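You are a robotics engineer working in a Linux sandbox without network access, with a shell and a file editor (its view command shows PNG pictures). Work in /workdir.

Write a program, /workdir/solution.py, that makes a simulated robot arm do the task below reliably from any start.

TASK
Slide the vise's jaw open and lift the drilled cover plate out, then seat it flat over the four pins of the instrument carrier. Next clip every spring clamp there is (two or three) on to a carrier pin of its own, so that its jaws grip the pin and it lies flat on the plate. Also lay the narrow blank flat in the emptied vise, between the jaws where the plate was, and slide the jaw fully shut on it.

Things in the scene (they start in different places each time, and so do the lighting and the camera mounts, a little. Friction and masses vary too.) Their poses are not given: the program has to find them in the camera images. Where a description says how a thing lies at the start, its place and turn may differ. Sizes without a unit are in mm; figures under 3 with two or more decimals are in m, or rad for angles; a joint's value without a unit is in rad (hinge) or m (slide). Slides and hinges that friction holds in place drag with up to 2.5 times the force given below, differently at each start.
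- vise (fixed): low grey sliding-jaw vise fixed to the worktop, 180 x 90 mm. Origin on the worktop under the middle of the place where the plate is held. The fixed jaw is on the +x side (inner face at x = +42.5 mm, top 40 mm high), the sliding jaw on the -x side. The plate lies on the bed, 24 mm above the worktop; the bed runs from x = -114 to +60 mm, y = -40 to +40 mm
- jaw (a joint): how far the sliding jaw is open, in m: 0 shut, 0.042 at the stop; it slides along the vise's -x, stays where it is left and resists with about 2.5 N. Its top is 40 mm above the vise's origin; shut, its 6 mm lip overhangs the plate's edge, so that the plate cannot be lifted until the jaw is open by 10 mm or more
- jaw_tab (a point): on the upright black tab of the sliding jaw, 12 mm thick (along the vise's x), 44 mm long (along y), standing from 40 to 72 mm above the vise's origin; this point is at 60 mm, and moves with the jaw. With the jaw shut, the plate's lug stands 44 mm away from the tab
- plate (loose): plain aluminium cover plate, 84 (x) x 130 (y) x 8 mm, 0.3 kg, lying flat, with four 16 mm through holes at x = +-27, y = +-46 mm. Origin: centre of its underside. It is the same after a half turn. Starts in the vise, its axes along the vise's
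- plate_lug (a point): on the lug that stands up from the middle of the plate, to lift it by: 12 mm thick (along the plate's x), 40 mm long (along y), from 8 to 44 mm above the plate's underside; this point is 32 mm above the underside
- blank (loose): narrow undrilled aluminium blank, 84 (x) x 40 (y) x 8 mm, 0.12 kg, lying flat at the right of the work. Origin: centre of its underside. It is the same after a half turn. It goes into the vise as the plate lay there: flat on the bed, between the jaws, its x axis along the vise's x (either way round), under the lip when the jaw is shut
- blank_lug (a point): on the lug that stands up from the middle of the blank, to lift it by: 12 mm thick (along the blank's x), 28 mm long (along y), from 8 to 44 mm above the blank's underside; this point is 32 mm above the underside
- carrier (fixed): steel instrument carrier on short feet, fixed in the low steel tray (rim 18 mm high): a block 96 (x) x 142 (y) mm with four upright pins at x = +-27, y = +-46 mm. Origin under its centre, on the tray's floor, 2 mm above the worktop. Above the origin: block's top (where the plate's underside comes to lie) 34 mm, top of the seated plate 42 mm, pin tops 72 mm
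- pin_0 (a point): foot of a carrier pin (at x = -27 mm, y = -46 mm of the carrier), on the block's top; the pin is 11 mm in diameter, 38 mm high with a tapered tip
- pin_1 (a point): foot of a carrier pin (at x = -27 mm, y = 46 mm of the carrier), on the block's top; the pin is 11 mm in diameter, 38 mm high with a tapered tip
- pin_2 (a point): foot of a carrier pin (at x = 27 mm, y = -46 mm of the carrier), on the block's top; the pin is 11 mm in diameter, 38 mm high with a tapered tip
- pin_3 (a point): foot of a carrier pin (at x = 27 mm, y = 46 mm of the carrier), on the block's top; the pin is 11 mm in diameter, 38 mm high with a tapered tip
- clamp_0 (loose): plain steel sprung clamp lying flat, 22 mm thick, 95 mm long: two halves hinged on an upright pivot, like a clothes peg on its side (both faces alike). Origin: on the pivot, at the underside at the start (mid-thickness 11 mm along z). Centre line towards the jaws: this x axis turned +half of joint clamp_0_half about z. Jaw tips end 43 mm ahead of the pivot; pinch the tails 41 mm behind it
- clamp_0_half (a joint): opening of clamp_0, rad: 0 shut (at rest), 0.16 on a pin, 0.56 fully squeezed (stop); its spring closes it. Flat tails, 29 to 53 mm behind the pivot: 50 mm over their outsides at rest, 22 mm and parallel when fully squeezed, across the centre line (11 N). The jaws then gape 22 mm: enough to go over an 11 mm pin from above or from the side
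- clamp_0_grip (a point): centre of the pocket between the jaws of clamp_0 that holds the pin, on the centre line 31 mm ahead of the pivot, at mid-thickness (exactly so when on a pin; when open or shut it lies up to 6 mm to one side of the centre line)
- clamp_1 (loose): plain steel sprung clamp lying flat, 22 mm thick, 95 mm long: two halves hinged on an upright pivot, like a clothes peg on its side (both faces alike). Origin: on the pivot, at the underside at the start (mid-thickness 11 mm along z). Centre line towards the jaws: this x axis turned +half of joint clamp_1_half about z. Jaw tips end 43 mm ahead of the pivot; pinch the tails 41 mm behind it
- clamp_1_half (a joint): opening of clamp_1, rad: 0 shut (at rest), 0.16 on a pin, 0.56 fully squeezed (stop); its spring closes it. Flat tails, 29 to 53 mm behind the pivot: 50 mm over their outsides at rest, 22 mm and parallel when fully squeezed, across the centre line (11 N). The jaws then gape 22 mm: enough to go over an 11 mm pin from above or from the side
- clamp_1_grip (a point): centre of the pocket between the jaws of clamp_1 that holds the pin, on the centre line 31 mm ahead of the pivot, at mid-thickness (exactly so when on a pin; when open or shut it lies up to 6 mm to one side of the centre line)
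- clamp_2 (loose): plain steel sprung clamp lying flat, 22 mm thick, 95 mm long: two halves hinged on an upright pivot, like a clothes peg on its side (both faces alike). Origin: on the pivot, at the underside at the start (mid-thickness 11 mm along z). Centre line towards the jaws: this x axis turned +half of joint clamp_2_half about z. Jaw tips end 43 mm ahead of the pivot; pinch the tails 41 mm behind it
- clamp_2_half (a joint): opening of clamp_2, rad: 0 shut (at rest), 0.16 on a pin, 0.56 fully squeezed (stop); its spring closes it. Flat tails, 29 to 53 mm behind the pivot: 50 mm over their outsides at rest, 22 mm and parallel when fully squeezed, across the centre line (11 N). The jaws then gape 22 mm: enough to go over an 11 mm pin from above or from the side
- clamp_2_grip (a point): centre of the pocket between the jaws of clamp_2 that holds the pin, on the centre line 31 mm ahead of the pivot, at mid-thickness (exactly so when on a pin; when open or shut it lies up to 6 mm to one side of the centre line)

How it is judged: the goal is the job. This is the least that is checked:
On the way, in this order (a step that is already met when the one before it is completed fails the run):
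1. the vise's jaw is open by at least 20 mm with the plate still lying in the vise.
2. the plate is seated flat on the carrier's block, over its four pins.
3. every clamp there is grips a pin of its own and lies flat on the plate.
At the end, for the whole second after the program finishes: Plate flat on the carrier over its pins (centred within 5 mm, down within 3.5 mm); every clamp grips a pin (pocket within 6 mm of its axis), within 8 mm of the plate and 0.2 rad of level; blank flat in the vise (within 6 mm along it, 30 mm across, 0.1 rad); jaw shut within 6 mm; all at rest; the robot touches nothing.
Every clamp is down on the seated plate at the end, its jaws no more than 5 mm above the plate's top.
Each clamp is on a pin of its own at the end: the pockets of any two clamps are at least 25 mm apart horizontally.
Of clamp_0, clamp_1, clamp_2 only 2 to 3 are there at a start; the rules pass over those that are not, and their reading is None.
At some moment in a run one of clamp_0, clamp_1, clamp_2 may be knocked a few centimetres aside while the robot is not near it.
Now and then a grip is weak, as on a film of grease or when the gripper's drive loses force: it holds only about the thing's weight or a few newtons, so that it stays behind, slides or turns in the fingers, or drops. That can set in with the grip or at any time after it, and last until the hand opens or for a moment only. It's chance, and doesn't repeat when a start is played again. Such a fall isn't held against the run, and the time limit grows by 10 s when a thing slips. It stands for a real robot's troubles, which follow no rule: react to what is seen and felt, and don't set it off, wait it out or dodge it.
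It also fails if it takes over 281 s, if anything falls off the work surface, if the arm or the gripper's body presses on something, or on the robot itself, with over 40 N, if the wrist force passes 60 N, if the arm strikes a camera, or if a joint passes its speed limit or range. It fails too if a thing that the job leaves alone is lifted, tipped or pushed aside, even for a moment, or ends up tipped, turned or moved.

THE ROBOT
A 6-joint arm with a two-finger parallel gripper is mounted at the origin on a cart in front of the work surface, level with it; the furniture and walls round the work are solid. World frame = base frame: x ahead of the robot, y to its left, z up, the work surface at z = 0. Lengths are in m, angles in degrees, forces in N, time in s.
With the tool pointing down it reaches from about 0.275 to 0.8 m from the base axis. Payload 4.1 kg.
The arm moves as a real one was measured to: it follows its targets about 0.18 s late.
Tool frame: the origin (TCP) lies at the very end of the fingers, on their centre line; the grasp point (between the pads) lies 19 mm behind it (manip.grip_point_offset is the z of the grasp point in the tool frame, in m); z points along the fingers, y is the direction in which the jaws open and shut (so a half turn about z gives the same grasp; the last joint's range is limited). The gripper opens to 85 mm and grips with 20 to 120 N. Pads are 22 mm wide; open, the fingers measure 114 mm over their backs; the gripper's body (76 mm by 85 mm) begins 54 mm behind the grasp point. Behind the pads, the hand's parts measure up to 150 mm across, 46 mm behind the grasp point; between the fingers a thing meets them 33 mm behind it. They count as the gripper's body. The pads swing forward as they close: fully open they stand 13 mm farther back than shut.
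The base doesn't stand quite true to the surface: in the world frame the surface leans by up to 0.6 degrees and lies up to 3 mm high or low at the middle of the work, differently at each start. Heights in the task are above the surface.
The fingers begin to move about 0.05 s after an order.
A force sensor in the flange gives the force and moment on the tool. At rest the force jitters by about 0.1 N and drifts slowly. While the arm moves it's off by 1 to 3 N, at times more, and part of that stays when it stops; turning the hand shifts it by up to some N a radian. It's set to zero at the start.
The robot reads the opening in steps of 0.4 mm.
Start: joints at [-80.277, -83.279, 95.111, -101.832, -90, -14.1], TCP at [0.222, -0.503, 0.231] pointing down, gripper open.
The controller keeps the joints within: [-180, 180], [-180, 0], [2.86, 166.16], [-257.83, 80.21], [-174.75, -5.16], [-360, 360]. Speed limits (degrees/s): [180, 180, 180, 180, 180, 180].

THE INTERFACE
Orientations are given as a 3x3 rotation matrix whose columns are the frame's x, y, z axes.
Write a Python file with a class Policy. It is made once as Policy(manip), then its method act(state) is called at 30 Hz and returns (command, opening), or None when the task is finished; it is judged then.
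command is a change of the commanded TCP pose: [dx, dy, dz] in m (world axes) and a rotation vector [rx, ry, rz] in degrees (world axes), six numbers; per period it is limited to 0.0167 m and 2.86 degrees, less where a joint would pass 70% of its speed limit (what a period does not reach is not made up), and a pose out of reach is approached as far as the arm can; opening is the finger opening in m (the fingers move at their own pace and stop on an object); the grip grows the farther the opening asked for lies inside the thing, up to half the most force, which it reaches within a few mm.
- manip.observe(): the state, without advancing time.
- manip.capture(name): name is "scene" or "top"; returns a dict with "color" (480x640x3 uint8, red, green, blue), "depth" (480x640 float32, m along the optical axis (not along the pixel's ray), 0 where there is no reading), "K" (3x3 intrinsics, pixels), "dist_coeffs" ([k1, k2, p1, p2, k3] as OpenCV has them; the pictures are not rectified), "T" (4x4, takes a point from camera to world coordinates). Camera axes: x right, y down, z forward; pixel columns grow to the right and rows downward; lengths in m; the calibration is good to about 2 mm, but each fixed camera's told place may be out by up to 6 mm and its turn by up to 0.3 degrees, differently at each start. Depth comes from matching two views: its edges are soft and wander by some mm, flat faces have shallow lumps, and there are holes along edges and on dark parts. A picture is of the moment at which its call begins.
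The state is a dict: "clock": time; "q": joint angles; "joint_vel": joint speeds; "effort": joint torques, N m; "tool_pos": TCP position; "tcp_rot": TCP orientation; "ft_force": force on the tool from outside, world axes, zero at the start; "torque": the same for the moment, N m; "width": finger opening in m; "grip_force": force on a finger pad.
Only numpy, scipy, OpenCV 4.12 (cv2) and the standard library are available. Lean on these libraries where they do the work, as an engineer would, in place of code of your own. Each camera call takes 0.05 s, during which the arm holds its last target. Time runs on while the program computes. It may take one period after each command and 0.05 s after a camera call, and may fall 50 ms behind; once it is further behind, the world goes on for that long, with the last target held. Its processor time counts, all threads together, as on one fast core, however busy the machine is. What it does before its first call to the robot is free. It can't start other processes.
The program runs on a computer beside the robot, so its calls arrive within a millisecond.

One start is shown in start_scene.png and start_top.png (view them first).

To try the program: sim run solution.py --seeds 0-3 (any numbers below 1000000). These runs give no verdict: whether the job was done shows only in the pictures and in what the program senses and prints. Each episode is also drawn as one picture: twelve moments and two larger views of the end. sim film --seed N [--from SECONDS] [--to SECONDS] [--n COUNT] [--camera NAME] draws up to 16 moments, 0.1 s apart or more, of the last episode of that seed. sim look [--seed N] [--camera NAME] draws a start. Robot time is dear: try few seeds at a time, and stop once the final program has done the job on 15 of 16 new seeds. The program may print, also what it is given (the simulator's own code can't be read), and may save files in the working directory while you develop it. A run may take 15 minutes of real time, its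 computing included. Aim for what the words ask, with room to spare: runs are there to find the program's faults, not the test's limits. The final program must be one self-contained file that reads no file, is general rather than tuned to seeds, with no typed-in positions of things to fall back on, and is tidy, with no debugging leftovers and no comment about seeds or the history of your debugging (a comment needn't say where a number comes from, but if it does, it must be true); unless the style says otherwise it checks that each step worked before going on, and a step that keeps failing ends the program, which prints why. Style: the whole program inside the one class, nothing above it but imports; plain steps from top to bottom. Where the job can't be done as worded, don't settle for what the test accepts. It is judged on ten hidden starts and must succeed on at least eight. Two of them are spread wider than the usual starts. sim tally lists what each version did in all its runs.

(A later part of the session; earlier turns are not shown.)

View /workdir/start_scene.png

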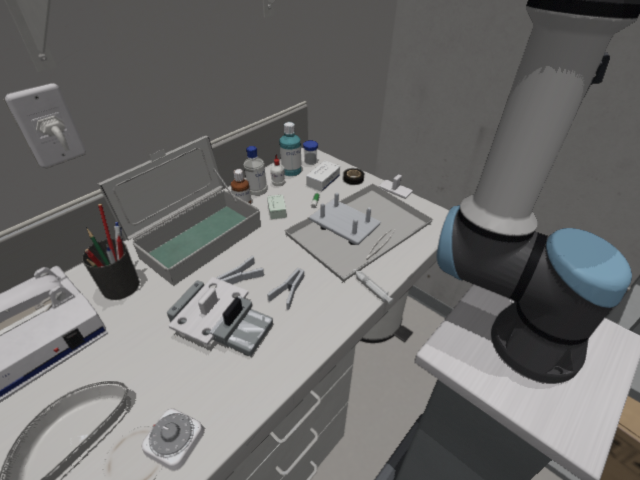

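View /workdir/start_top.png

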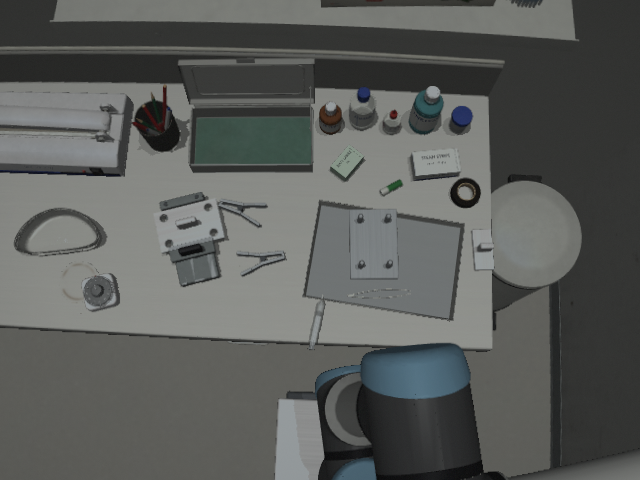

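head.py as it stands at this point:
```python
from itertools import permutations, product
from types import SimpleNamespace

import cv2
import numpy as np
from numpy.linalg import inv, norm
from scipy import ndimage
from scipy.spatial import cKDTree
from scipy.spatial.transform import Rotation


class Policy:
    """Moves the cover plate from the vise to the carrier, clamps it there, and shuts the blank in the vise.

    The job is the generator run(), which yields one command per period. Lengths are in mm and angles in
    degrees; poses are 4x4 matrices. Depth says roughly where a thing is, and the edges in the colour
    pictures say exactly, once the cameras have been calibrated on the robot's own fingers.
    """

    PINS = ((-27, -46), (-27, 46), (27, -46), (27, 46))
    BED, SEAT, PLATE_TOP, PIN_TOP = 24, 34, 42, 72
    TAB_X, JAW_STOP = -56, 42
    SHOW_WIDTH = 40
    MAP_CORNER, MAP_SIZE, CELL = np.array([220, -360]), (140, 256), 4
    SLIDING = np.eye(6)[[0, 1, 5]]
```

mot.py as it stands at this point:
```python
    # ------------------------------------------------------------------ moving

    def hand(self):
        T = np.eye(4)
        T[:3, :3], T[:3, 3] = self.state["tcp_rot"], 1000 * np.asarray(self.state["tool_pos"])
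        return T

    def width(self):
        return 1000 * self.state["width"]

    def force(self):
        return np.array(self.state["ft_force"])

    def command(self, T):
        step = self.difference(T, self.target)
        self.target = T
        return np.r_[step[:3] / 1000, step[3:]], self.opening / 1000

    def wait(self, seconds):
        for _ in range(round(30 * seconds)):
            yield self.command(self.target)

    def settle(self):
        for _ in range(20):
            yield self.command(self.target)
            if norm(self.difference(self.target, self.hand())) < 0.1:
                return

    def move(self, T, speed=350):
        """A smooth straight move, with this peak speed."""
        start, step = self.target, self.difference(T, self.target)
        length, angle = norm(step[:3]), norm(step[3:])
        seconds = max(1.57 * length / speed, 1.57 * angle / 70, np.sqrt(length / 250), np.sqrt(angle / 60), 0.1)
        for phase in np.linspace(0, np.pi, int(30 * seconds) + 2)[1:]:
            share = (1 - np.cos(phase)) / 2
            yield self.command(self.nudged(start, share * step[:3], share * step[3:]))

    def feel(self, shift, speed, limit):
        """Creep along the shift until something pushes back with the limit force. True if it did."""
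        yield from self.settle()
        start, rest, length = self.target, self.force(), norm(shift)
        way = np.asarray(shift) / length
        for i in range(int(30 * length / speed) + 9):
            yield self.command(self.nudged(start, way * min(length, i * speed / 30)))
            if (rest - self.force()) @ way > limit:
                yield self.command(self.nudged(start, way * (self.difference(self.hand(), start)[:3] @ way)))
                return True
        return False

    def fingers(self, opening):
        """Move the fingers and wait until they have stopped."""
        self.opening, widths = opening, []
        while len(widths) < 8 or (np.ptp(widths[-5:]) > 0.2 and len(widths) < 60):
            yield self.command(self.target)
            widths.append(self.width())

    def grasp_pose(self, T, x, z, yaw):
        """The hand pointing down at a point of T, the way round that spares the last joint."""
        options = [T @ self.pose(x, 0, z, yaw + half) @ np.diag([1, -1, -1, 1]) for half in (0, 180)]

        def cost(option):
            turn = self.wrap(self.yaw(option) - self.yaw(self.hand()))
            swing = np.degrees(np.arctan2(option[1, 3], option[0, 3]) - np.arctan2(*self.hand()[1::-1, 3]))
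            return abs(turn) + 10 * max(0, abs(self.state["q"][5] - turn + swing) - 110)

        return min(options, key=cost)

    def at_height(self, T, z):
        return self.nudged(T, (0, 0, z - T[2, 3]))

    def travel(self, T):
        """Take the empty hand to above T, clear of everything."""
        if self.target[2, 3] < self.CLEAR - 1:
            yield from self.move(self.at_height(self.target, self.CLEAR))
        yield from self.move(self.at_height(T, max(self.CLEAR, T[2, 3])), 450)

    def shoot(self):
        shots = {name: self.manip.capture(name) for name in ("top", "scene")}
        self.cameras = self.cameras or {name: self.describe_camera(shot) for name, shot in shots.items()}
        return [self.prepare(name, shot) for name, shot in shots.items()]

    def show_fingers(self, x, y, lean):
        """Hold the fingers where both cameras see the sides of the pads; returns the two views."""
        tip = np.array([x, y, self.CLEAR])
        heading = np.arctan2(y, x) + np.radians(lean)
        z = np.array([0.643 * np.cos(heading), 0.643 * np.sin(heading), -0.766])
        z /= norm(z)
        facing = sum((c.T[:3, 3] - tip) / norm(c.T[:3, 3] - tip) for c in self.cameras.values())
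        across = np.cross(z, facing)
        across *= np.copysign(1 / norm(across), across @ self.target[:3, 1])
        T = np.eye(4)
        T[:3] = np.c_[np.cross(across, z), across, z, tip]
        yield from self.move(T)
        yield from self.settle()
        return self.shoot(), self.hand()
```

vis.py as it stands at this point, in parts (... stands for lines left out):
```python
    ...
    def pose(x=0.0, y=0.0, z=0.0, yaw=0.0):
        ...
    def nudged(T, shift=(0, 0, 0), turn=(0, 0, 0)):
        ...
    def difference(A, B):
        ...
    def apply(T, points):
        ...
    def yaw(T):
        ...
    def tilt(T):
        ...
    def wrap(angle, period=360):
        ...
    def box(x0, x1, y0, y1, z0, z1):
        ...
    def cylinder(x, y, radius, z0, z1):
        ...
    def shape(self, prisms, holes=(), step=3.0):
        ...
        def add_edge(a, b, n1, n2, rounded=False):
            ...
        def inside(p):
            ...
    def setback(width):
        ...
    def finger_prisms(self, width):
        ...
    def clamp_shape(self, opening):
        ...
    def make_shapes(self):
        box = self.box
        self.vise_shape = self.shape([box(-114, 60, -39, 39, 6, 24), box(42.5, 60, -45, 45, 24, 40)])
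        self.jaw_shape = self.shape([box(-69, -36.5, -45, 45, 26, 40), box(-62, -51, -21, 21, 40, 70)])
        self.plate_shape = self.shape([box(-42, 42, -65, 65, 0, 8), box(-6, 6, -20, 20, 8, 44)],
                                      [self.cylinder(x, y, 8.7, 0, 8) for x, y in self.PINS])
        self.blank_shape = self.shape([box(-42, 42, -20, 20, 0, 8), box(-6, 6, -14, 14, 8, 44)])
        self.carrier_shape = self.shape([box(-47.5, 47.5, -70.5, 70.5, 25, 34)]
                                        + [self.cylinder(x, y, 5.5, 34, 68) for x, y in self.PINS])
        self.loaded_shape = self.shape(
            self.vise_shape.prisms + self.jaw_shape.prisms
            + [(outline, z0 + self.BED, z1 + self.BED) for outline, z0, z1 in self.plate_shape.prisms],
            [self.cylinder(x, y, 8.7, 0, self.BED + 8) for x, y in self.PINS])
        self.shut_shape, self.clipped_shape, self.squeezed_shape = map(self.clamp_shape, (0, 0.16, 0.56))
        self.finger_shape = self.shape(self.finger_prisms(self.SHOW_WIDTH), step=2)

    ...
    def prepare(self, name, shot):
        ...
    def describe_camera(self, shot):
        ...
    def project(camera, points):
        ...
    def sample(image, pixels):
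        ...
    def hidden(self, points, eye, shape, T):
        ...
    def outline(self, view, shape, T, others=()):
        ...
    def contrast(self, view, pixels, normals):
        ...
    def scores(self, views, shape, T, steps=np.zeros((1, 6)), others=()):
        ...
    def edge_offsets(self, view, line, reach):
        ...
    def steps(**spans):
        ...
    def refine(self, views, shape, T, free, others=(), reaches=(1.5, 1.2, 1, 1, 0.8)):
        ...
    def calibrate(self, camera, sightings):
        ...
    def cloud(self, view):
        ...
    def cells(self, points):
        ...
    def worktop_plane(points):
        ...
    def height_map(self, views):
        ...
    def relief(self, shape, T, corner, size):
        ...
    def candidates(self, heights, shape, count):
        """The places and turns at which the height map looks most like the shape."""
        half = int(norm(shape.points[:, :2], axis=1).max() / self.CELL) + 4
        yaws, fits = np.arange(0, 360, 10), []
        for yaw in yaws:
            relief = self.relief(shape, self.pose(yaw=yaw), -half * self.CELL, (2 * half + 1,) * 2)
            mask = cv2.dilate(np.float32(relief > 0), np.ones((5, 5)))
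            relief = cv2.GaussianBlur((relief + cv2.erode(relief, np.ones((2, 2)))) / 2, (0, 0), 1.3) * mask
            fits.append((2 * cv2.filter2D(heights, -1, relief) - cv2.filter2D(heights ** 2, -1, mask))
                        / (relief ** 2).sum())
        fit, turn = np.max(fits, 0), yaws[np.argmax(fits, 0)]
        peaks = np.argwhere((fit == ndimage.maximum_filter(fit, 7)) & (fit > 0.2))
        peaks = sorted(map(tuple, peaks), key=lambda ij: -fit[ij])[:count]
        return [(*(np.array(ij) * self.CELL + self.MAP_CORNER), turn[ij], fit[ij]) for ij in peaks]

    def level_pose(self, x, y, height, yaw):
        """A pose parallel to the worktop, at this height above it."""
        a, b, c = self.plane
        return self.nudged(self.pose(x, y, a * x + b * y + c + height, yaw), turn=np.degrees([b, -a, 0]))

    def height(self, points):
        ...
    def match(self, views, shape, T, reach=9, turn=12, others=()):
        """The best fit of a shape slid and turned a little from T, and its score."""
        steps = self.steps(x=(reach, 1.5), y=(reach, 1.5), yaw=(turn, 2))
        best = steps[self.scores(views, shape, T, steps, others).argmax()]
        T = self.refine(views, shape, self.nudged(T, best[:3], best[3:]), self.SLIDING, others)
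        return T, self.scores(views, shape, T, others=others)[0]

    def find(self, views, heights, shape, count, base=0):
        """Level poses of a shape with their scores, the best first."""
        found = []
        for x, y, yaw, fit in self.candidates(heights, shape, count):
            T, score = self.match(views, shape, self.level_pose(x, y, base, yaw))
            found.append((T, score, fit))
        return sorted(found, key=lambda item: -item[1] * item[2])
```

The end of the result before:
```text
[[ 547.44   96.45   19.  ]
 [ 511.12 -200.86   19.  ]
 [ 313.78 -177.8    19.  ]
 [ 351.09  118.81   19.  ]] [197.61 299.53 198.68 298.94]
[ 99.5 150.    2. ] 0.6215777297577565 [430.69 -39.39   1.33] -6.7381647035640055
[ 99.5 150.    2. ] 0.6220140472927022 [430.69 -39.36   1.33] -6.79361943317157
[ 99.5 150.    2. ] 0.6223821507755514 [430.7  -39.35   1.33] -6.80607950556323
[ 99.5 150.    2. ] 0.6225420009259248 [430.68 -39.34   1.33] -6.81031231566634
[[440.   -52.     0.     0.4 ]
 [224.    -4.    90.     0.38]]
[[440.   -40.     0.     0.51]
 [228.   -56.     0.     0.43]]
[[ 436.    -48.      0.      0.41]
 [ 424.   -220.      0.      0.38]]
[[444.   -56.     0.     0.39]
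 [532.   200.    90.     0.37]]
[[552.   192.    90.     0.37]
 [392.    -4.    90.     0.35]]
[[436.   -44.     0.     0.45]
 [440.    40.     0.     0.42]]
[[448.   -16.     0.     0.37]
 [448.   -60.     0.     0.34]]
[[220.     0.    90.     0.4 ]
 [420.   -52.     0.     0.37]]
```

```bash
cd /workdir; cat > head.py <<'E'
from itertools import product
from types import SimpleNamespace

import cv2
import numpy as np
from numpy.linalg import inv, norm
from scipy import ndimage
from scipy.spatial import cKDTree
from scipy.spatial.transform import Rotation


class Policy:
    """Moves the cover plate from the vise to the carrier, clamps it there, and shuts the blank in the vise.

    The job is the generator run(), which yields one command per period. Lengths are in mm and angles in
    degrees; poses are 4x4 matrices. Depth says roughly where a thing is, and the edges in the colour
    pictures say exactly, once the cameras have been calibrated on the robot's own fingers.
    """

    PINS = ((-27, -46), (-27, 46), (27, -46), (27, 46))
    BED, TAB_X = 24, -56                      # in the vise's frame, jaw shut
    SEAT, PLATE_TOP, PIN_TOP = 34, 42, 72     # above the carrier's origin
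    POCKET = 31                               # ahead of a clamp's pivot
    SQUEEZE_ADVANCE = 4.5                     # a clamp moves this far forward as its tails are squeezed
    CLEAR = 128                               # fingertip height for travel
    SHOW_WIDTH = 40                           # opening while the fingers are shown to the cameras
    MAP_CORNER, MAP_SIZE, CELL = np.array([220, -360]), (140, 256), 4
    SLIDING = np.eye(6)[[0, 1, 5]]
    TRIES, TIME_LIMIT = 5, 278

    class GiveUp(Exception):
        """The job cannot be finished."""

    def __init__(self, manip):
        cv2.setNumThreads(1)
        self.manip = manip
        self.random = np.random.default_rng(0)
        self.state = self.target = self.cameras = self.grip_width = None
        self.opening = self.SHOW_WIDTH
        self.make_shapes()
        self.job = self.run()

    def act(self, state):
        self.state = state
        try:
            self.require(state["clock"] < self.TIME_LIMIT, "out of time")
            return next(self.job, None)
        except self.GiveUp as reason:
            print(f"Gave up: {reason}.")
            return None

    def require(self, condition, reason):
        if not condition:
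            raise self.GiveUp(reason)

    def note(self, text):
        print(f"{self.state['clock']:5.1f} s: {text}")

    # ------------------------------------------------------------------ the job

    def run(self):
        self.target = self.hand()
        yield from self.survey()
        yield from self.slide_jaw(36)
        self.require(self.still_there(self.plate), "the plate did not stay in the vise")
        yield from self.finish([self.plate])
        self.require(len(self.clamps) >= 2, "cannot find two clamps")
        yield from self.finish(self.clamps)
        yield from self.finish([self.blank])
        yield from self.slide_jaw(0)
        yield from self.look()
        yield from self.finish(self.clamps)
        for thing in self.things():
            self.require(thing.done(thing.pose), f"the {thing.name} is out of place at the end")
        self.note(f"done: plate seated, {len(self.clamps)} clamps clipped on, blank shut in the vise")

    def survey(self):
        """Calibrate the cameras, touch the two fixtures for their heights, and find everything."""
        views = self.views = yield from self.park()
        shown = []
        for place in ((420, -80, 50), (540, 160, 50), (460, 420, 50),
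                      (380, 380, -175), (400, 180, -175), (500, -80, -175)):
            shown.append((yield from self.show_fingers(*place)))
        for i, view in enumerate(views):
            score = self.calibrate(view.camera, [(pair[i], hand) for pair, hand in shown])
            self.require(score > 0.33, "a camera cannot see the fingers")

        self.heights, self.plane = self.height_map(views)
        self.find_fixtures()
        self.opening = 0
        carrier_error = yield from self.touch(self.carrier, 0, self.SEAT)
        vise_error = yield from self.touch(self.vise, 51, 40)
        span = self.vise[:2, 3] - self.carrier[:2, 3]
        slope = (vise_error - carrier_error) * span / (span @ span)
        self.plane += (*slope, carrier_error - slope @ self.carrier[:2, 3])
        self.find_fixtures()

        self.jaw = 0
        in_vise = self.refine(views, self.plate_shape, self.vise @ self.pose(z=self.BED), self.SLIDING, self.fixtures())
        self.plate = self.thing("plate", self.plate_shape, in_vise, self.plate_seated, self.seat_plate)
        self.blank = self.thing("blank", self.blank_shape, self.find_blank(), self.blank_laid, self.lay_blank)
        self.clamps = []
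        self.find_clamps()

    @staticmethod
    def thing(name, shape, pose, done, step):
        return SimpleNamespace(name=name, shape=shape, pose=pose, done=done, step=step, left_at=None, tries=0, blocked=0)

    def things(self):
        return [self.plate, self.blank, *self.clamps]

    def touch(self, T, x, z):
        """Touch a fixture's top; returns how much higher it is than T says."""
        above = self.grasp_pose(T, x, z + 13, 90)
        yield from self.travel(above)
        yield from self.move(above)
        self.require((yield from self.feel((0, 0, -28), 10, 5)), "a fixture is not where it was seen")
        return self.contact[2, 3] - above[2, 3] + 13.2

    def slide_jaw(self, goal):
        """Straddle the tab and push the jaw to the opening asked for; at 0, until it is felt to stop."""
        for _ in range(self.TRIES):
            straddle = self.grasp_pose(self.vise, self.TAB_X - self.jaw, 50, 90)
            self.opening = 30
            yield from self.travel(straddle)
            if (yield from self.descend(straddle, 27)):
                way = np.sign(self.jaw - goal) * self.vise[:3, 0]
                stroke = abs(self.jaw - goal) + (self.opening - 12) / 2
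                stuck = yield from self.feel(way * (stroke if goal else stroke - 4), 20, 22)
                if goal == 0 and not stuck:
                    yield from self.feel(way * 9, 6, 15)
                yield from self.move(self.nudged(self.target, -6 * way))
            yield from self.rise()
            self.jaw = self.measure_jaw()
            if abs(self.jaw - goal) < (8 if goal else 2.5):
                return
            self.note(f"the jaw stands at {self.jaw:.0f} mm, not {goal}")
        raise self.GiveUp("the jaw will not slide")

    def finish(self, things):
        """Work on these things, looking after each try, until all are seen to be in place."""
        while todo := [thing for thing in things if not thing.done(thing.pose)]:
            thing = todo[0] if len(todo) == 1 else max(todo, key=lambda clamp: self.tail_grasp(clamp)[0] - clamp.tries)
            self.require(thing.tries < self.TRIES, f"the {thing.name} is not in place after {self.TRIES} tries")
            if thing.tries:
                self.note(f"the {thing.name} is not in place yet, trying again")
            thing.tries += 1
            thing.left_at = thing.pose
            yield from thing.step(thing)
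            yield from self.look()

    def plate_seated(self, T):
        T = inv(self.carrier @ self.pose(z=self.SEAT)) @ T
        return norm(T[:2, 3]) < 5 and abs(T[2, 3]) < 5 and self.tilt(T) < 4 and abs(self.wrap(self.yaw(T), 180)) < 5

    def blank_laid(self, T):
        T = inv(self.vise @ self.pose(z=self.BED)) @ T
        x, y, z = T[:3, 3]
        return (-self.jaw - 3 < x < 3 and abs(y) < 18 and abs(z) < 5
                and self.tilt(T) < 5 and abs(self.wrap(self.yaw(T), 180)) < 5)

    def clamp_clipped(self, T):
        pocket = self.apply(inv(self.carrier) @ T, (self.POCKET, 0, 0))
        return (norm(self.PINS - pocket[:2], axis=1).min() < 5
                and abs(pocket[2] - self.PLATE_TOP) < 3.5 and self.tilt(T) < 8)

    def seat_plate(self, plate):
        yield from self.carry_by_lug(plate, self.carrier @ self.pose(z=self.SEAT), self.PIN_TOP - self.SEAT)

    def lay_blank(self, blank):
        yield from self.carry_by_lug(blank, self.vise @ self.pose(-6, 0, self.BED), 16)

    def carry_by_lug(self, thing, goal, depth):
        """Take the plate or the blank by its lug and lower it to the goal, which lies so deep among obstacles."""
        obstacles = self.obstacles(thing)
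        _, grasp, opening = self.best_grasp(obstacles, [
            (self.grasp_pose(thing.pose, 0, z, 90), opening, 0.2 * (z - opening))
            for z, opening in product((14, 20, 26), (34, 24))])
        if not (yield from self.pick(thing, grasp, opening, 11)):
            return
        held = inv(grasp) @ thing.pose
        goal = min((goal, goal @ self.pose(yaw=180)), key=lambda T: norm(self.difference(T, thing.pose)[3:]))
        yield from self.move(self.at_height(goal @ inv(held), self.CLEAR))
        if self.holding():
            held = yield from self.see_held(thing.shape, held)
        if self.holding() and self.tilt(goal @ inv(held)) > 150:
            yield from self.insert(thing, thing.shape, held, goal, depth)
        else:
            yield from self.set_aside(thing, held)

    def clip_clamp(self, clamp):
        """Squeeze a clamp open by its tails and lower it over a free pin."""
        room, grasp, opening = self.tail_grasp(clamp)
        if room < 1 or clamp.blocked % 2 or self.tilt(clamp.pose) > 40:
            yield from self.free_clamp(clamp)
            return
        goal = self.pin_goal(clamp)
        if not (yield from self.pick(clamp, grasp, opening, 20)):
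            return
        held = inv(grasp) @ clamp.pose @ self.pose(self.SQUEEZE_ADVANCE)
        over_pin = goal @ self.pose(z=50) @ inv(held)
        turned = self.nudged(over_pin, self.target[:3, 3] - over_pin[:3, 3])
        for stop in (turned, over_pin):
            yield from self.move(stop)
            if self.holding():
                held = yield from self.see_held(self.squeezed_shape, held)
            if not self.holding() or self.tilt(goal @ inv(held)) < 165:
                yield from self.set_aside(clamp, held)
                return
        yield from self.insert(clamp, self.squeezed_shape, held, goal, self.PIN_TOP - self.PLATE_TOP)

    def free_clamp(self, clamp):
        """Take a clamp by its waist or jaws to a place where its tails can be reached."""
        _, grasp, opening = self.best_grasp(self.obstacles(clamp), [
            (self.grasp_pose(clamp.pose, x, z, 0), 32, 0.05 * x + 0.2 * z)
            for x, z in product((10, 20, 30), (4, 9, 14))])
        if (yield from self.pick(clamp, grasp, opening, 18)):
            yield from self.set_aside(clamp, inv(grasp) @ clamp.pose)

    def pick(self, thing, grasp, opening, thickness):
        """Grip a thing and lift it clear. True if it came along."""
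        self.require(self.tilt(grasp) > 130, f"the {thing.name} lies too steeply to be gripped")
        self.opening = opening
        ready = grasp @ self.pose(z=self.setback(opening))
        yield from self.travel(ready @ self.pose(z=-60))
        yield from self.settle()
        if not self.still_there(thing):
            self.note(f"the {thing.name} has moved")
            return False
        proud = -self.apply(inv(grasp) @ thing.pose, thing.shape.points)[:, 2].min()
        if not (yield from self.descend(ready, proud + 5)):
            self.note(f"the fingers are blocked beside the {thing.name}")
            thing.blocked += 1
            return False
        for self.opening in np.arange(opening, thickness - 2, -1.5):
            yield self.command(grasp @ self.pose(z=self.setback(max(self.opening - 4, thickness))))
        yield from self.fingers(0)
        self.grip_width = thickness
        snagged = yield from self.feel(-grasp[:3, 2] * 30, 30, 18)
        if not snagged:
            yield from self.move(self.at_height(self.target, self.CLEAR))
        if self.holding() and not snagged:
            return True
        self.note(f"the {thing.name} did not come along")
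        yield from self.let_go(opening)
        return False

    def insert(self, thing, shape, held, goal, depth):
        """Lower the held thing until it is felt to rest on the goal, trying round about if it stops higher."""
        for x, y in ((0, 0), (2.5, 0), (-2.5, 0), (0, 2.5), (0, -2.5), (3, 3), (-3, -3), (3, -3), (-3, 3)):
            start = goal @ self.pose(x, y, depth + 5) @ inv(held)
            yield from self.move(self.at_height(self.target, max(start[2, 3], self.target[2, 3])), 40)
            yield from self.move(start, 50)
            stopped = yield from self.feel(-goal[:3, 2] * (depth + 12), 12, 7)
            if not self.holding():
                self.note(f"lost hold of the {thing.name}")
                break
            if not stopped or (inv(goal) @ self.contact @ held)[2, 3] < 2.5:
                break
            held = yield from self.see_held(shape, held)
            now = inv(goal) @ self.contact @ held
            if now[2, 3] < 3 and self.tilt(now) < 4:
                break
            self.note(f"the {thing.name} stopped {now[2, 3]:.0f} mm high")
            if self.tilt(goal @ inv(held)) < 155:
                yield from self.set_aside(thing, held)
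                return
        thing.left_at = goal
        yield from self.let_go(self.release_width(thing))

    def set_aside(self, thing, held):
        """Lay what is still between the fingers on a bare part of the worktop, as level as the hand allows."""
        if self.width() > 5:
            self.note(f"setting the {thing.name} down for a new grip")
            self.grip_width = None
            yield from self.rise()
            flat = self.level_pose(*self.bare_spot(thing), 0, self.yaw(self.target) + self.yaw(inv(held)))
            hand = self.upright(flat @ inv(held), 30)
            body = np.vstack([self.apply(held, thing.shape.points), self.finger_shape.points])
            hand[2, 3] += 15 - self.height(self.apply(hand, body)).min()
            yield from self.travel(hand)
            yield from self.move(hand, 60)
            yield from self.feel((0, 0, -18), 12, 5)
        else:
            self.note(f"the {thing.name} fell")
        thing.left_at = self.hand() @ held
        yield from self.let_go(self.release_width(thing))

    def release_width(self, thing):
        return 56 if thing.name == "clamp" else 30

    # ------------------------------------------------------------------ choosing grasps and places

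    def fixtures(self):
        return [(self.vise_shape, self.vise), (self.jaw_shape, self.vise @ self.pose(-self.jaw)),
                (self.carrier_shape, self.carrier)]

    def bodies(self, but=None):
        return self.fixtures() + [(thing.shape, thing.pose) for thing in self.things() if thing is not but]

    def obstacles(self, but):
        """Points on the known bodies and on whatever else stands up from the worktop."""
        unknown = (self.heights > 9) & ~self.footprint(self.bodies(), 12)
        xy = np.argwhere(unknown) * self.CELL + self.MAP_CORNER
        tops = np.c_[xy, xy @ self.plane[:2] + self.plane[2] + self.heights[unknown] + 4]
        return np.vstack([tops] + [self.apply(T, shape.skin) for shape, T in self.bodies(but)])

    def room(self, obstacles, hand, opening):
        """Distance from the open hand, and the way it comes by, to the nearest obstacle."""
        p = self.apply(inv(hand), obstacles)
        p = np.c_[abs(p[:, :2]), p[:, 2]]
        half = opening / 2
        corners = ((11, half + 7.5, 0), (7, half + 14.5, -2), (19, half + 30, -38), (38, 75, -62))
        return min((p - corner).max(1).min() for corner in corners)

    def best_grasp(self, obstacles, options):
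        """Of (pose, opening, cost) options the one with the most room for its cost, as (room, pose, opening)."""
        rooms = [min(self.room(obstacles, T, opening), 8) for T, opening, _ in options]
        best = np.argmax([room - option[2] for room, option in zip(rooms, options)])
        return rooms[best], *options[best][:2]

    def tail_grasp(self, clamp):
        return self.best_grasp(self.obstacles(clamp), [
            (self.grasp_pose(clamp.pose, x, z, 0), opening, 0.3 * (z - x - opening))
            for x, z, opening in product((-39, -44), (3, 9), (62, 57))])

    def pin_goal(self, clamp):
        """The clamp's pose on a free pin: with room for the hand, side-on to the camera, and close by."""
        obstacles = self.obstacles(clamp)
        obstacles = obstacles[self.height(obstacles) > self.PLATE_TOP + 6]
        options = []
        for (x, y), swing in product(self.PINS, range(-90, 91, 15)):
            inward = np.degrees(np.arctan2(-np.sign(y), -np.sign(x)))
            pin = self.carrier @ self.pose(x, y, self.PLATE_TOP, inward + swing)
            goal = pin @ self.pose(-self.POCKET)
            around = obstacles[norm(obstacles[:, :2] - pin[:2, 3], axis=1) > 7]
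            gaps, _ = self.squeezed_tree.query(self.apply(inv(goal), around), distance_upper_bound=10)
            room = min(gaps.min(), self.room(around, self.grasp_pose(goal, -43, 0, 0), 56), 8)
            sight = goal[:2, 3] - self.cameras["scene"].T[:2, 3]
            away = goal[:2, 0] @ sight / norm(sight)
            cost = -5 * room + 10 * abs(away + 0.15) + 0.02 * abs(swing) + 0.02 * norm((goal - clamp.pose)[:2, 3])
            options.append((cost, goal))
        return min(options, key=lambda option: option[0])[1]

    def bare_spot(self, thing):
        """The middle of the widest bare patch of worktop between the vise and the carrier."""
        top, grid = self.views[0], self.map_points()
        tensor = self.sample(top.tensor, self.project(top.camera, grid))
        busy = (tensor[..., 0] + tensor[..., 2] > 9) | (abs(self.heights) > 8)
        busy &= ~(self.footprint([(thing.shape, thing.pose)], 10) & (self.tilt(thing.pose) < 5))
        room = self.CELL * ndimage.distance_transform_edt(~(busy | self.footprint(self.bodies(thing), 4)))
        middle = (self.vise[:2, 3] + self.carrier[:2, 3]) / 2
        merit = np.minimum(room, 80) - 0.3 * np.maximum(norm(grid[..., :2] - middle, axis=2), 60)
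        merit[(self.heights == 0) | (norm(grid[..., :2], axis=2) < 350)] = -np.inf
        return grid.reshape(-1, 3)[merit.argmax(), :2]

E
python3 - <<'E'
s=open('mot.py').read()
s=s.replace('''    def command(self, T):''','''    def holding(self):
        return abs(self.width() - self.grip_width) < 5

    def lost_hold(self):
        return self.grip_width is not None and not self.holding()

    def command(self, T):''')
s=s.replace('''with this peak speed."""''','''with this peak speed. It breaks off if a held thing is lost."""''').replace('''            share = (1''','''            if self.lost_hold():
                return
            share = (1''')
a=s.index("        for i in range(int(30 * length");b=s.index("    def fingers")
s=s[:a]+'''        for i in range(1, int(30 * length / speed) + 7):
            if self.lost_hold():
                break
            yield self.command(self.nudged(start, way * min(length, i * speed / 30)))
            change = rest - self.force()
            if change @ way > limit or norm(change) > limit + 15:
                self.contact = self.nudged(start, way * (self.difference(self.hand(), start)[:3] @ way))
                # The arm runs late, so it stops soonest if its target is first drawn back behind it.
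                yield self.command(self.nudged(self.contact, -way * 0.15 * speed))
                yield from self.wait(0.07)
                yield self.command(self.nudged(self.contact, -way * 0.3))
                return True
        return False

    def descend(self, T, distance):
        """Bring the open fingers to T, feeling the way over the last distance. True if they got there."""
        yield from self.move(T @ self.pose(z=-distance))
        return not (yield from self.feel(T[:3, 2] * distance, 18, 6))

'''+s[b:]
s=s.replace('''    def grasp_pose''','''    def let_go(self, opening):
        self.grip_width = None
        yield from self.settle()
        for self.opening in np.arange(self.width(), opening, 2):
            yield self.command(self.target)
        yield from self.fingers(opening)

    def grasp_pose''')
a=s.index("    def travel");b=s.index("    def shoot")
s=s[:a]+'''    def upright(self, T, lean):
        """The hand pose T, turned until it leans by no more than so much."""
        axis = np.cross(T[:3, 2], (0, 0, -1))
        return self.nudged(T, turn=axis / (norm(axis) + 1e-9) * max(0, 180 - self.tilt(T) - lean))

    def rise(self):
        """Draw the hand back along its fingers to the height for travel."""
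        climb = self.CLEAR - self.target[2, 3]
        if climb > 1:
            yield from self.move(self.target @ self.pose(z=climb / self.target[2, 2]))
            yield from self.wait(0.15)

    def travel(self, T):
        """Take the hand to above T, clear of everything."""
        yield from self.rise()
        yield from self.move(self.at_height(T, max(self.CLEAR, T[2, 3])), 450)

    def park(self):
        """Take the arm out of the cameras' way; returns their views."""
        yield from self.travel(self.grasp_pose(self.pose(330, -400), 0, 200, -60))
        yield from self.settle()
        return self.shoot()

'''+s[b:]
open('mot.py','w').write(s)

s=open('vis.py').read()
s=s.replace('''        self.finger_shape =''','''        self.squeezed_tree = cKDTree(self.squeezed_shape.skin)
        self.hand_shapes = {
            width: self.shape(self.finger_prisms(width) + [box(-14, 14, -38, 38, -65, -38),
                                                           box(-20, 20, -62, 62, -150, -65)], step=50)
            for width in (11, 20)}
        self.finger_shape =''')
a=s.index("    def find(self")
s=s[:a]+'''    def find(self, heights, shape, count, base=0, others=()):
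        """Level poses of a shape with their scores, the best first."""
        found = [self.match(self.views, shape, self.level_pose(x, y, base, yaw), others=others)
                 for x, y, yaw in self.candidates(heights, shape, count)]
        return sorted(found, key=lambda item: -item[1])

    def find_fixtures(self):
        vises = self.find(self.heights, self.loaded_shape, 2)
        self.require(vises and vises[0][1] > 0.38, "cannot find the vise with the plate in it")
        self.vise = vises[0][0]
        rest = self.heights * ~self.footprint([(self.loaded_shape, self.vise)], 8)
        carriers = self.find(rest, self.carrier_shape, 3, base=2)
        self.require(carriers and carriers[0][1] > 0.33, "cannot find the carrier")
        self.carrier = carriers[0][0]

    def find_blank(self):
        """Depth shows little of the blank but its lug, so each small bump right of the carrier is tried."""
        heights = np.maximum(self.heights, 0)
        bumps = cv2.GaussianBlur(cv2.morphologyEx(heights, cv2.MORPH_TOPHAT, np.ones((9, 9))), (0, 0), 1.5)
        grid = self.map_points()
        peaks = ((bumps == ndimage.maximum_filter(bumps, 5)) & (ndimage.maximum_filter(heights, 9) < 55)
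                 & (grid[..., 1] < self.carrier[1, 3] - 70) & (norm(grid[..., :2], axis=2) > 350))
        places = grid[peaks][np.argsort(-bumps[peaks])[:10]]
        found = [self.match(self.views, self.blank_shape, self.level_pose(x, y, 0, yaw), 13.5, 10)
                 for (x, y, _), yaw in product(places, np.arange(0, 180, 22.5))]
        self.require(found, "cannot find the blank")
        T, score = self.match(self.views, self.blank_shape, max(found, key=lambda item: item[1])[0])
        self.require(score > 0.4, "cannot find the blank")
        return T

    def find_clamps(self):
        """Add the clamps that lie on the worktop and are not known yet."""
        while len(self.clamps) < 3:
            heights = self.heights * ~self.footprint(self.bodies(), 6)
            found = self.find(heights, self.shut_shape, 16, others=self.bodies())
            if not found or found[0][1] < 0.5:
                return
            self.clamps.append(self.thing("clamp", self.shut_shape, found[0][0], self.clamp_clipped, self.clip_clamp))

    # ------------------------------------------------------------------ keeping track of things

    def look(self):
        """Park the arm and bring the pose of every loose thing up to date."""
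        before, heights_before = self.views, self.heights
        self.views = yield from self.park()
        self.heights, _ = self.height_map(self.views)
        for thing in sorted(self.things(), key=lambda thing: thing.left_at is None):
            if thing.left_at is not None or self.kept(before, self.views, thing) < 0.85:
                self.relocate(thing, before, self.heights - heights_before)
            thing.left_at = None
        self.find_clamps()

    def kept(self, before, after, thing):
        """The share of a thing's edges that shows in the later views as in the earlier ones."""
        old, new = (self.scores(views, thing.shape, thing.pose, others=self.bodies(thing))[0] for views in (before, after))
        return (new + 0.01) / (old + 0.01)

    def still_there(self, thing):
        return self.kept(self.views[1:], self.shoot()[1:], thing) > 0.6

    def relocate(self, thing, before, rise):
        """Find a thing that has moved: where it was left, if it fits there, else wherever the scene has changed."""
        others = self.bodies(thing)
        guess = thing.pose if thing.left_at is None else thing.left_at
        if thing.name == "clamp":
            thing.shape = self.clipped_shape if thing.done(guess) else self.shut_shape
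        T, score = self.match(self.views, thing.shape, guess, 6, 10, others)
        loose, loose_score = self.climb(self.views, thing.shape, T, others, (4, 3, 2, 1))
        thing.pose = loose if loose_score > score + 0.07 else T

    def climb(self, views, shape, T, others, spreads):
        """Improve a pose in all six axes by random steps of these sizes; returns it with its score."""
        for spread in spreads:
            steps = self.random.normal(size=(1500, 6)) * spread * (1, 1, 1, 1.5, 1.5, 1.5)
            steps *= np.linspace(0, 1, len(steps))[:, None] ** 0.5
            scores = self.scores(views, shape, T, steps, others)
            T = self.nudged(T, *steps[scores.argmax()].reshape(2, 3))
        return T, scores.max()

    def measure_jaw(self):
        views, openings = self.shoot()[1:], np.arange(-2, 45, 0.5)
        return openings[np.argmax([self.scores(views, self.jaw_shape, self.vise @ self.pose(-x)) for x in openings])]

    def see_held(self, shape, held):
        """The held thing's pose in the hand. Between the pads it can only slide, and turn about their normal."""
        yield from self.settle()
        views, hand = self.shoot()[1:], self.hand()
        others = [(self.hand_shapes[self.grip_width], hand)]
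        own = self.steps(x=(12, 1.5), z=(15, 1.5), pitch=(6, 2)) + (0, 0, 9, 0, 0, 0)
        steps = np.hstack([own[:, :3] @ hand[:3, :3].T, own[:, 3:] @ hand[:3, :3].T])
        pads, options = self.pose(z=-10), []
        for angle in range(-96, 97, 12):
            T = hand @ self.nudged(pads, turn=(0, angle, 0)) @ inv(pads) @ held
            moved = norm(own[:, :3], axis=1) + abs(own[:, 4] + angle)
            merit = self.scores(views, shape, T, steps, others) - 0.12 * moved / (moved + 12)
            options.append((merit.max(), self.nudged(T, *steps[merit.argmax()].reshape(2, 3))))
        merit, T = max(options, key=lambda option: option[0])
        return inv(hand) @ T if merit > self.scores(views, shape, hand @ held, others=others)[0] + 0.03 else held
'''
a=s.index("        fit, turn = np.max");b=s.index("    def level_pose")
s=s[:a]+'''        fits = np.array(fits)
        peaks = (fits == ndimage.maximum_filter(fits, (3, 5, 5), mode="wrap")) & (fits > 0.2)
        best = np.argwhere(peaks)[np.argsort(-fits[peaks])[:count]]
        return [(*(peak[1:] * self.CELL + self.MAP_CORNER), yaws[peak[0]]) for peak in best]

    def map_points(self):
        xy = np.moveaxis(np.indices(self.MAP_SIZE), 0, -1) * self.CELL + self.MAP_CORNER
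        return np.dstack([xy, xy @ self.plane[:2] + self.plane[2]])

    def footprint(self, bodies, margin):
        """The map cells within the margin of these bodies."""
        empty = np.ones(self.MAP_SIZE, bool)
        for shape, T in bodies:
            empty[tuple(self.cells(self.apply(T, shape.skin))[0].T)] = False
        return ndimage.distance_transform_edt(empty) * self.CELL <= margin

'''+s[b:]
open('vis.py','w').write(s)
E
cat > devtail.py <<'E'


Base=Policy
class Policy(Base):
    def __init__(s,m):
        super().__init__(m); s.n=0; s.peak=0; s.fprev=None; s.hist=[]
        np.set_printoptions(precision=1,suppress=True,linewidth=200)
    def dump(s,tag,shots,**k):
        import pickle,os
        d='/workdir/runs/%s'%s.key; os.makedirs(d,exist_ok=True); s.n+=1
        for a in('vise','carrier','plane','jaw','grip_width','state'): k[a]=getattr(s,a,None)
        k['camT']={n:c.T for n,c in s.cameras.items()}; k['shots']=shots
        if hasattr(s,'clamps'): k['things']=[(t.name,t.pose) for t in s.things()]
        pickle.dump(k,open('%s/%02d_%s.pkl'%(d,s.n,tag),'wb'))
    def shoot(s):
        s.shots={n:s.manip.capture(n) for n in('top','scene')}
        if not s.cameras:
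            import shutil
            s.key='%d'%(s.shots['top']['T'][0,3]*1e6); print('KEY',s.key); shutil.rmtree('/workdir/runs/'+s.key,True)
        s.cameras=s.cameras or {n:s.describe_camera(x) for n,x in s.shots.items()}
        return [s.prepare(n,x) for n,x in s.shots.items()]
    def show_fingers(s,*a):
        r=yield from super().show_fingers(*a); s.dump('cal',s.shots); return r
    def park(s):
        r=yield from super().park(); s.parked=s.shots; return r
    def survey(s):
        yield from super().survey(); s.dump('look',s.parked)
        s.note('survey '+' '.join('%s %.2f'%(n,s.scores(s.views,sh,T)[0]) for n,sh,T in[('vise',s.loaded_shape,s.vise),('car',s.carrier_shape,s.carrier)]+[(t.name,t.shape,t.pose) for t in s.things()]))
    def look(s):
        pre=[(t.name,t.pose,t.left_at) for t in s.things()]
        yield from super().look(); s.dump('look',s.parked,pre=pre)
    def relocate(s,t,*a):
        g=t.pose if t.left_at is None else t.left_at
        super().relocate(t,*a); s.note('  reloc %s %s sc %.2f done %s [%d]'%(t.name,s.difference(inv(g)@t.pose,np.eye(4)),s.scores(s.views,t.shape,t.pose,others=s.bodies(t))[0],t.done(t.pose),s.n+1))
    def see_held(s,sh,h):
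        r=yield from super().see_held(sh,h); s.dump('held',s.shots,held=h,out=r,sh=[k for k,v in vars(s).items() if v is sh][0])
        if r is not h: s.note('  held %s [%d]'%(s.difference(inv(h)@r,np.eye(4)),s.n))
        return r
    def touch(s,*a):
        r=yield from super().touch(*a); s.note('  touch %.1f'%r); return r
    def measure_jaw(s):
        r=super().measure_jaw(); s.note('  jaw %.1f'%r); return r
    def kept(s,b,a,t):
        r=super().kept(b,a,t)
        if r<.85: s.note('  kept %s %.2f (%d views)'%(t.name,r,len(a)))
        return r
    def insert(s,t,sh,h,g,d):
        yield from super().insert(t,sh,h,g,d); s.note('  inserted %s z %.1f'%(t.name,(inv(g)@s.contact@h)[2,3]))
    def act(s,st):
        r=super().act(st)
        s.hist.append(st['ft_force']); f=norm(s.hist[-1]-s.hist[-12:][0])
        if f>28: s.peak=max(s.peak,f)
        elif s.peak: s.note('  FORCE %.0f'%s.peak); s.peak=0
        weak=s.grip_width is not None and st['grip_force']<30 and s.width()>5
        if weak!=getattr(s,'weak',False): s.weak=weak; s.note('  weak %s w %.1f f %.1f'%(weak,s.width(),st['grip_force']))
        return r
E
cat head.py mot.py vis.py > solution.py; cat solution.py devtail.py > dev.py; time sim run dev.py --seeds 1-4
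```

```text
seed 1: stopped at 186.57 s: the arm or the gripper's body pressed on something with over 40 N (arm wrist2 on wall_y1_c0) (186.57 s, 10.61 s of it while the program computed)
  peaks (forces smoothed over 0.04 s; joint_speed as a share of its limit): {'wrist_N': 34.23, 'joint_speed': 0.64}
  printed:
    KEY 183261
     18.8 s:   touch -1.6
     19.1 s:   FORCE 30
     25.0 s:   touch -0.6
     25.0 s: survey vise 0.64 car 0.60 plate 0.60 blank 0.60 clamp 0.68 clamp 0.65
     37.1 s:   jaw 35.0
     38.5 s:   kept plate 0.83 (1 views)
     52.6 s:   FORCE 41
     53.0 s:   FORCE 39
     54.0 s:   inserted plate z 0.3
     56.5 s:   reloc plate [-1.  -1.   0.  -0.  -0.  -0.4] sc 0.65 done True [9]
     68.7 s:   held [-30.5  -0.   53.4  -0.  -80.    0. ] [10]
     68.7 s: setting the clamp down for a new grip
     74.8 s:   FORCE 33
     75.2 s:   FORCE 37
     80.0 s:   reloc clamp [ 4.4 -2.5 -5.2 -1.   0.  -0.8] sc 0.36 done False [11]
     89.0 s: setting the clamp down for a new grip
     94.0 s:   FORCE 36
     94.4 s:   FORCE 36
     98.9 s:   reloc clamp [-2.  -4.7 -0.  -0.   0.  -2. ] sc 0.67 done False [12]
     98.9 s: the clamp is not in place yet, trying again
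    108.5 s: setting the clamp down for a new grip
    118.4 s:   reloc clamp [ 1.3 -4.9 -0.   0.  -0.   0.6] sc 0.67 done False [13]
    118.4 s: the clamp is not in place yet, trying again
    127.4 s: setting the clamp down for a new grip
    132.2 s:   FORCE 38
    132.6 s:   FORCE 38
    137.0 s:   reloc clamp [-0.3 -4.6 -0.   0.  -0.   0.6] sc 0.68 done False [14]
    137.0 s: the clamp is not in place yet, trying again
    146.3 s: setting the clamp down for a new grip
    156.3 s:   reloc clamp [ 0.5 -5.  -0.   0.  -0.   0.6] sc 0.67 done False [15]
    156.3 s: the clamp is not in place yet, trying again
    175.0 s:   inserted clamp z -4.8
    178.2 s:   reloc clamp [-0.5  0.3  0.   0.  -0.   3.1] sc 0.65 done True [18]
    178.2 s: the clamp is not in place yet, trying again
    185.2 s: the clamp did not come along
seed 2: ran (132.36 s, 6.49 s of it while the program computed)
  peaks (forces smoothed over 0.04 s; joint_speed as a share of its limit): {'wrist_N': 47.97, 'joint_speed': 0.61}
  printed:
    KEY 155946
     18.8 s:   FORCE 34
     18.8 s:   touch -2.2
     19.2 s:   FORCE 35
     24.9 s:   touch -2.0
     24.9 s: survey vise 0.62 car 0.51 plate 0.59 blank 0.55 clamp 0.67 clamp 0.65 clamp 0.65
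     37.0 s:   jaw 34.5
     53.1 s:   FORCE 40
     53.5 s:   FORCE 38
     54.4 s:   inserted plate z 0.2
     57.2 s:   reloc plate [-0.7 -1.   0.  -0.   0.  -0.3] sc 0.63 done True [9]
     76.9 s:   inserted clamp z -1.8
     80.4 s:   reloc clamp [-3.2 -0.7 -0.  -0.  -0.   0.6] sc 0.59 done True [12]
     92.6 s:   held [-30.5   0.   53.4   0.  -84.    0. ] [13]
     92.6 s: setting the clamp down for a new grip
    103.7 s:   reloc clamp [-0.6  3.1  0.8 -2.8 -0.  -2.1] sc 0.41 done False [14]
    116.3 s:   held [-39.6   0.   63.6   0.  -98.    0. ] [15]
    116.3 s: setting the clamp down for a new grip
    125.5 s:   FORCE 49
    125.8 s:   FORCE 53
    130.7 s:   reloc clamp [ 1.7  3.3 -4.  -7.3 -0.  -3. ] sc 0.16 done False [16]
    130.7 s: the clamp is not in place yet, trying again
    Gave up: the clamp lies too steeply to be gripped.
seed 3: ran (121.11 s, 10.18 s of it while the program computed)
  peaks (forces smoothed over 0.04 s; joint_speed as a share of its limit): {'wrist_N': 36.43, 'joint_speed': 0.62}
  printed:
    KEY 160028
     18.8 s:   touch -1.0
     19.1 s:   FORCE 29
     24.8 s:   touch -0.0
     24.8 s: survey vise 0.66 car 0.64 plate 0.61 blank 0.59 clamp 0.67 clamp 0.65
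     35.8 s:   jaw 35.5
     37.2 s:   kept plate 0.80 (1 views)
     52.4 s:   FORCE 43
     52.8 s:   FORCE 41
     53.7 s:   inserted plate z 0.3
     56.3 s:   reloc plate [-1.1 -1.1 -0.  -0.   0.  -0.4] sc 0.69 done True [9]
     56.3 s:   kept clamp 0.69 (2 views)
     56.3 s:   reloc clamp [-3.3  5.1 -0.  -0.  -0.  -2.9] sc 0.66 done False [9]
     60.5 s:   kept clamp 0.51 (1 views)
     60.5 s: the clamp has moved
     63.9 s:   reloc clamp [ 0.  -0.1  0.  -0.   0.   0.1] sc 0.67 done False [10]
     67.6 s:   kept clamp 0.71 (1 views)
     84.6 s:   inserted clamp z -1.0
     87.8 s:   reloc clamp [-0.7  0.  -0.   0.  -0.  -0.9] sc 0.67 done True [13]
     87.8 s: the clamp is not in place yet, trying again
     92.1 s:   kept clamp 0.51 (1 views)
     92.1 s: the clamp has moved
     95.5 s:   reloc clamp [ 0. -0.  0. -0.  0.  0.] sc 0.67 done False [14]
     95.5 s: the clamp is not in place yet, trying again
    100.0 s:   kept clamp 0.50 (1 views)
    100.0 s: the clamp has moved
    103.4 s:   reloc clamp [-0.  0. -0. -0.  0.  0.] sc 0.67 done False [15]
    103.4 s: the clamp is not in place yet, trying again
    107.7 s:   kept clamp 0.51 (1 views)
    107.7 s: the clamp has moved
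    111.2 s:   reloc clamp [ 0.  0.  0. -0.  0.  0.] sc 0.67 done False [16]
    111.2 s: the clamp is not in place yet, trying again
    115.6 s:   kept clamp 0.51 (1 views)
    115.6 s: the clamp has moved
    119.1 s:   reloc clamp [ 0.  0. -0. -0.  0.  0.] sc 0.67 done False [17]
    Gave up: the clamp is not in place after 5 tries.
seed 4: ran (127.8 s, 5.83 s of it while the program computed)
  peaks (forces smoothed over 0.04 s; joint_speed as a share of its limit): {'wrist_N': 33.9, 'joint_speed': 0.59}
  printed:
    KEY 182192
     18.2 s:   FORCE 31
     18.3 s:   touch 2.8
     18.6 s:   FORCE 33
     23.5 s:   touch 4.4
     23.5 s: survey vise 0.63 car 0.65 plate 0.59 blank 0.61 clamp 0.68 clamp 0.68 clamp 0.66
     35.2 s:   jaw 35.0
     51.2 s:   FORCE 40
     51.6 s:   FORCE 39
     52.5 s:   inserted plate z 0.3
     55.2 s:   reloc plate [-1.1 -0.6  0.   0.  -0.  -0.4] sc 0.68 done True [9]
     58.4 s:   kept clamp 0.84 (1 views)
     74.7 s:   inserted clamp z -1.4
     77.9 s:   reloc clamp [-1.  -2.4 -0.   0.  -0.   2.9] sc 0.66 done True [12]
     80.8 s:   kept clamp 0.84 (1 views)
     88.1 s:   held [ -26.1    0.    35.1   -0.  -102.     0. ] [13]
     88.1 s: setting the clamp down for a new grip
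    102.2 s:   reloc clamp [-1.7  2.9  5.1  3.8  0.   1.2] sc 0.18 done False [14]
    105.2 s:   kept clamp 0.78 (1 views)
    122.8 s:   inserted clamp z 2.1
    126.3 s:   reloc clamp [-1.3  0.7 -0.  -0.   0.   0.7] sc 0.67 done True [17]
    126.3 s: the clamp is not in place yet, trying again
    Gave up: the clamp lies too steeply to be gripped.
seed 1 drawn, picture: /workdir/pics/film_18_1.png
seed 2 drawn, picture: /workdir/pics/film_18_2.png
seed 3 drawn, picture: /workdir/pics/film_18_3.png
seed 4 drawn, picture: /workdir/pics/film_18_4.png
4 run

real	6m34.189s
user	0m0.036s
sys	0m0.021s
```

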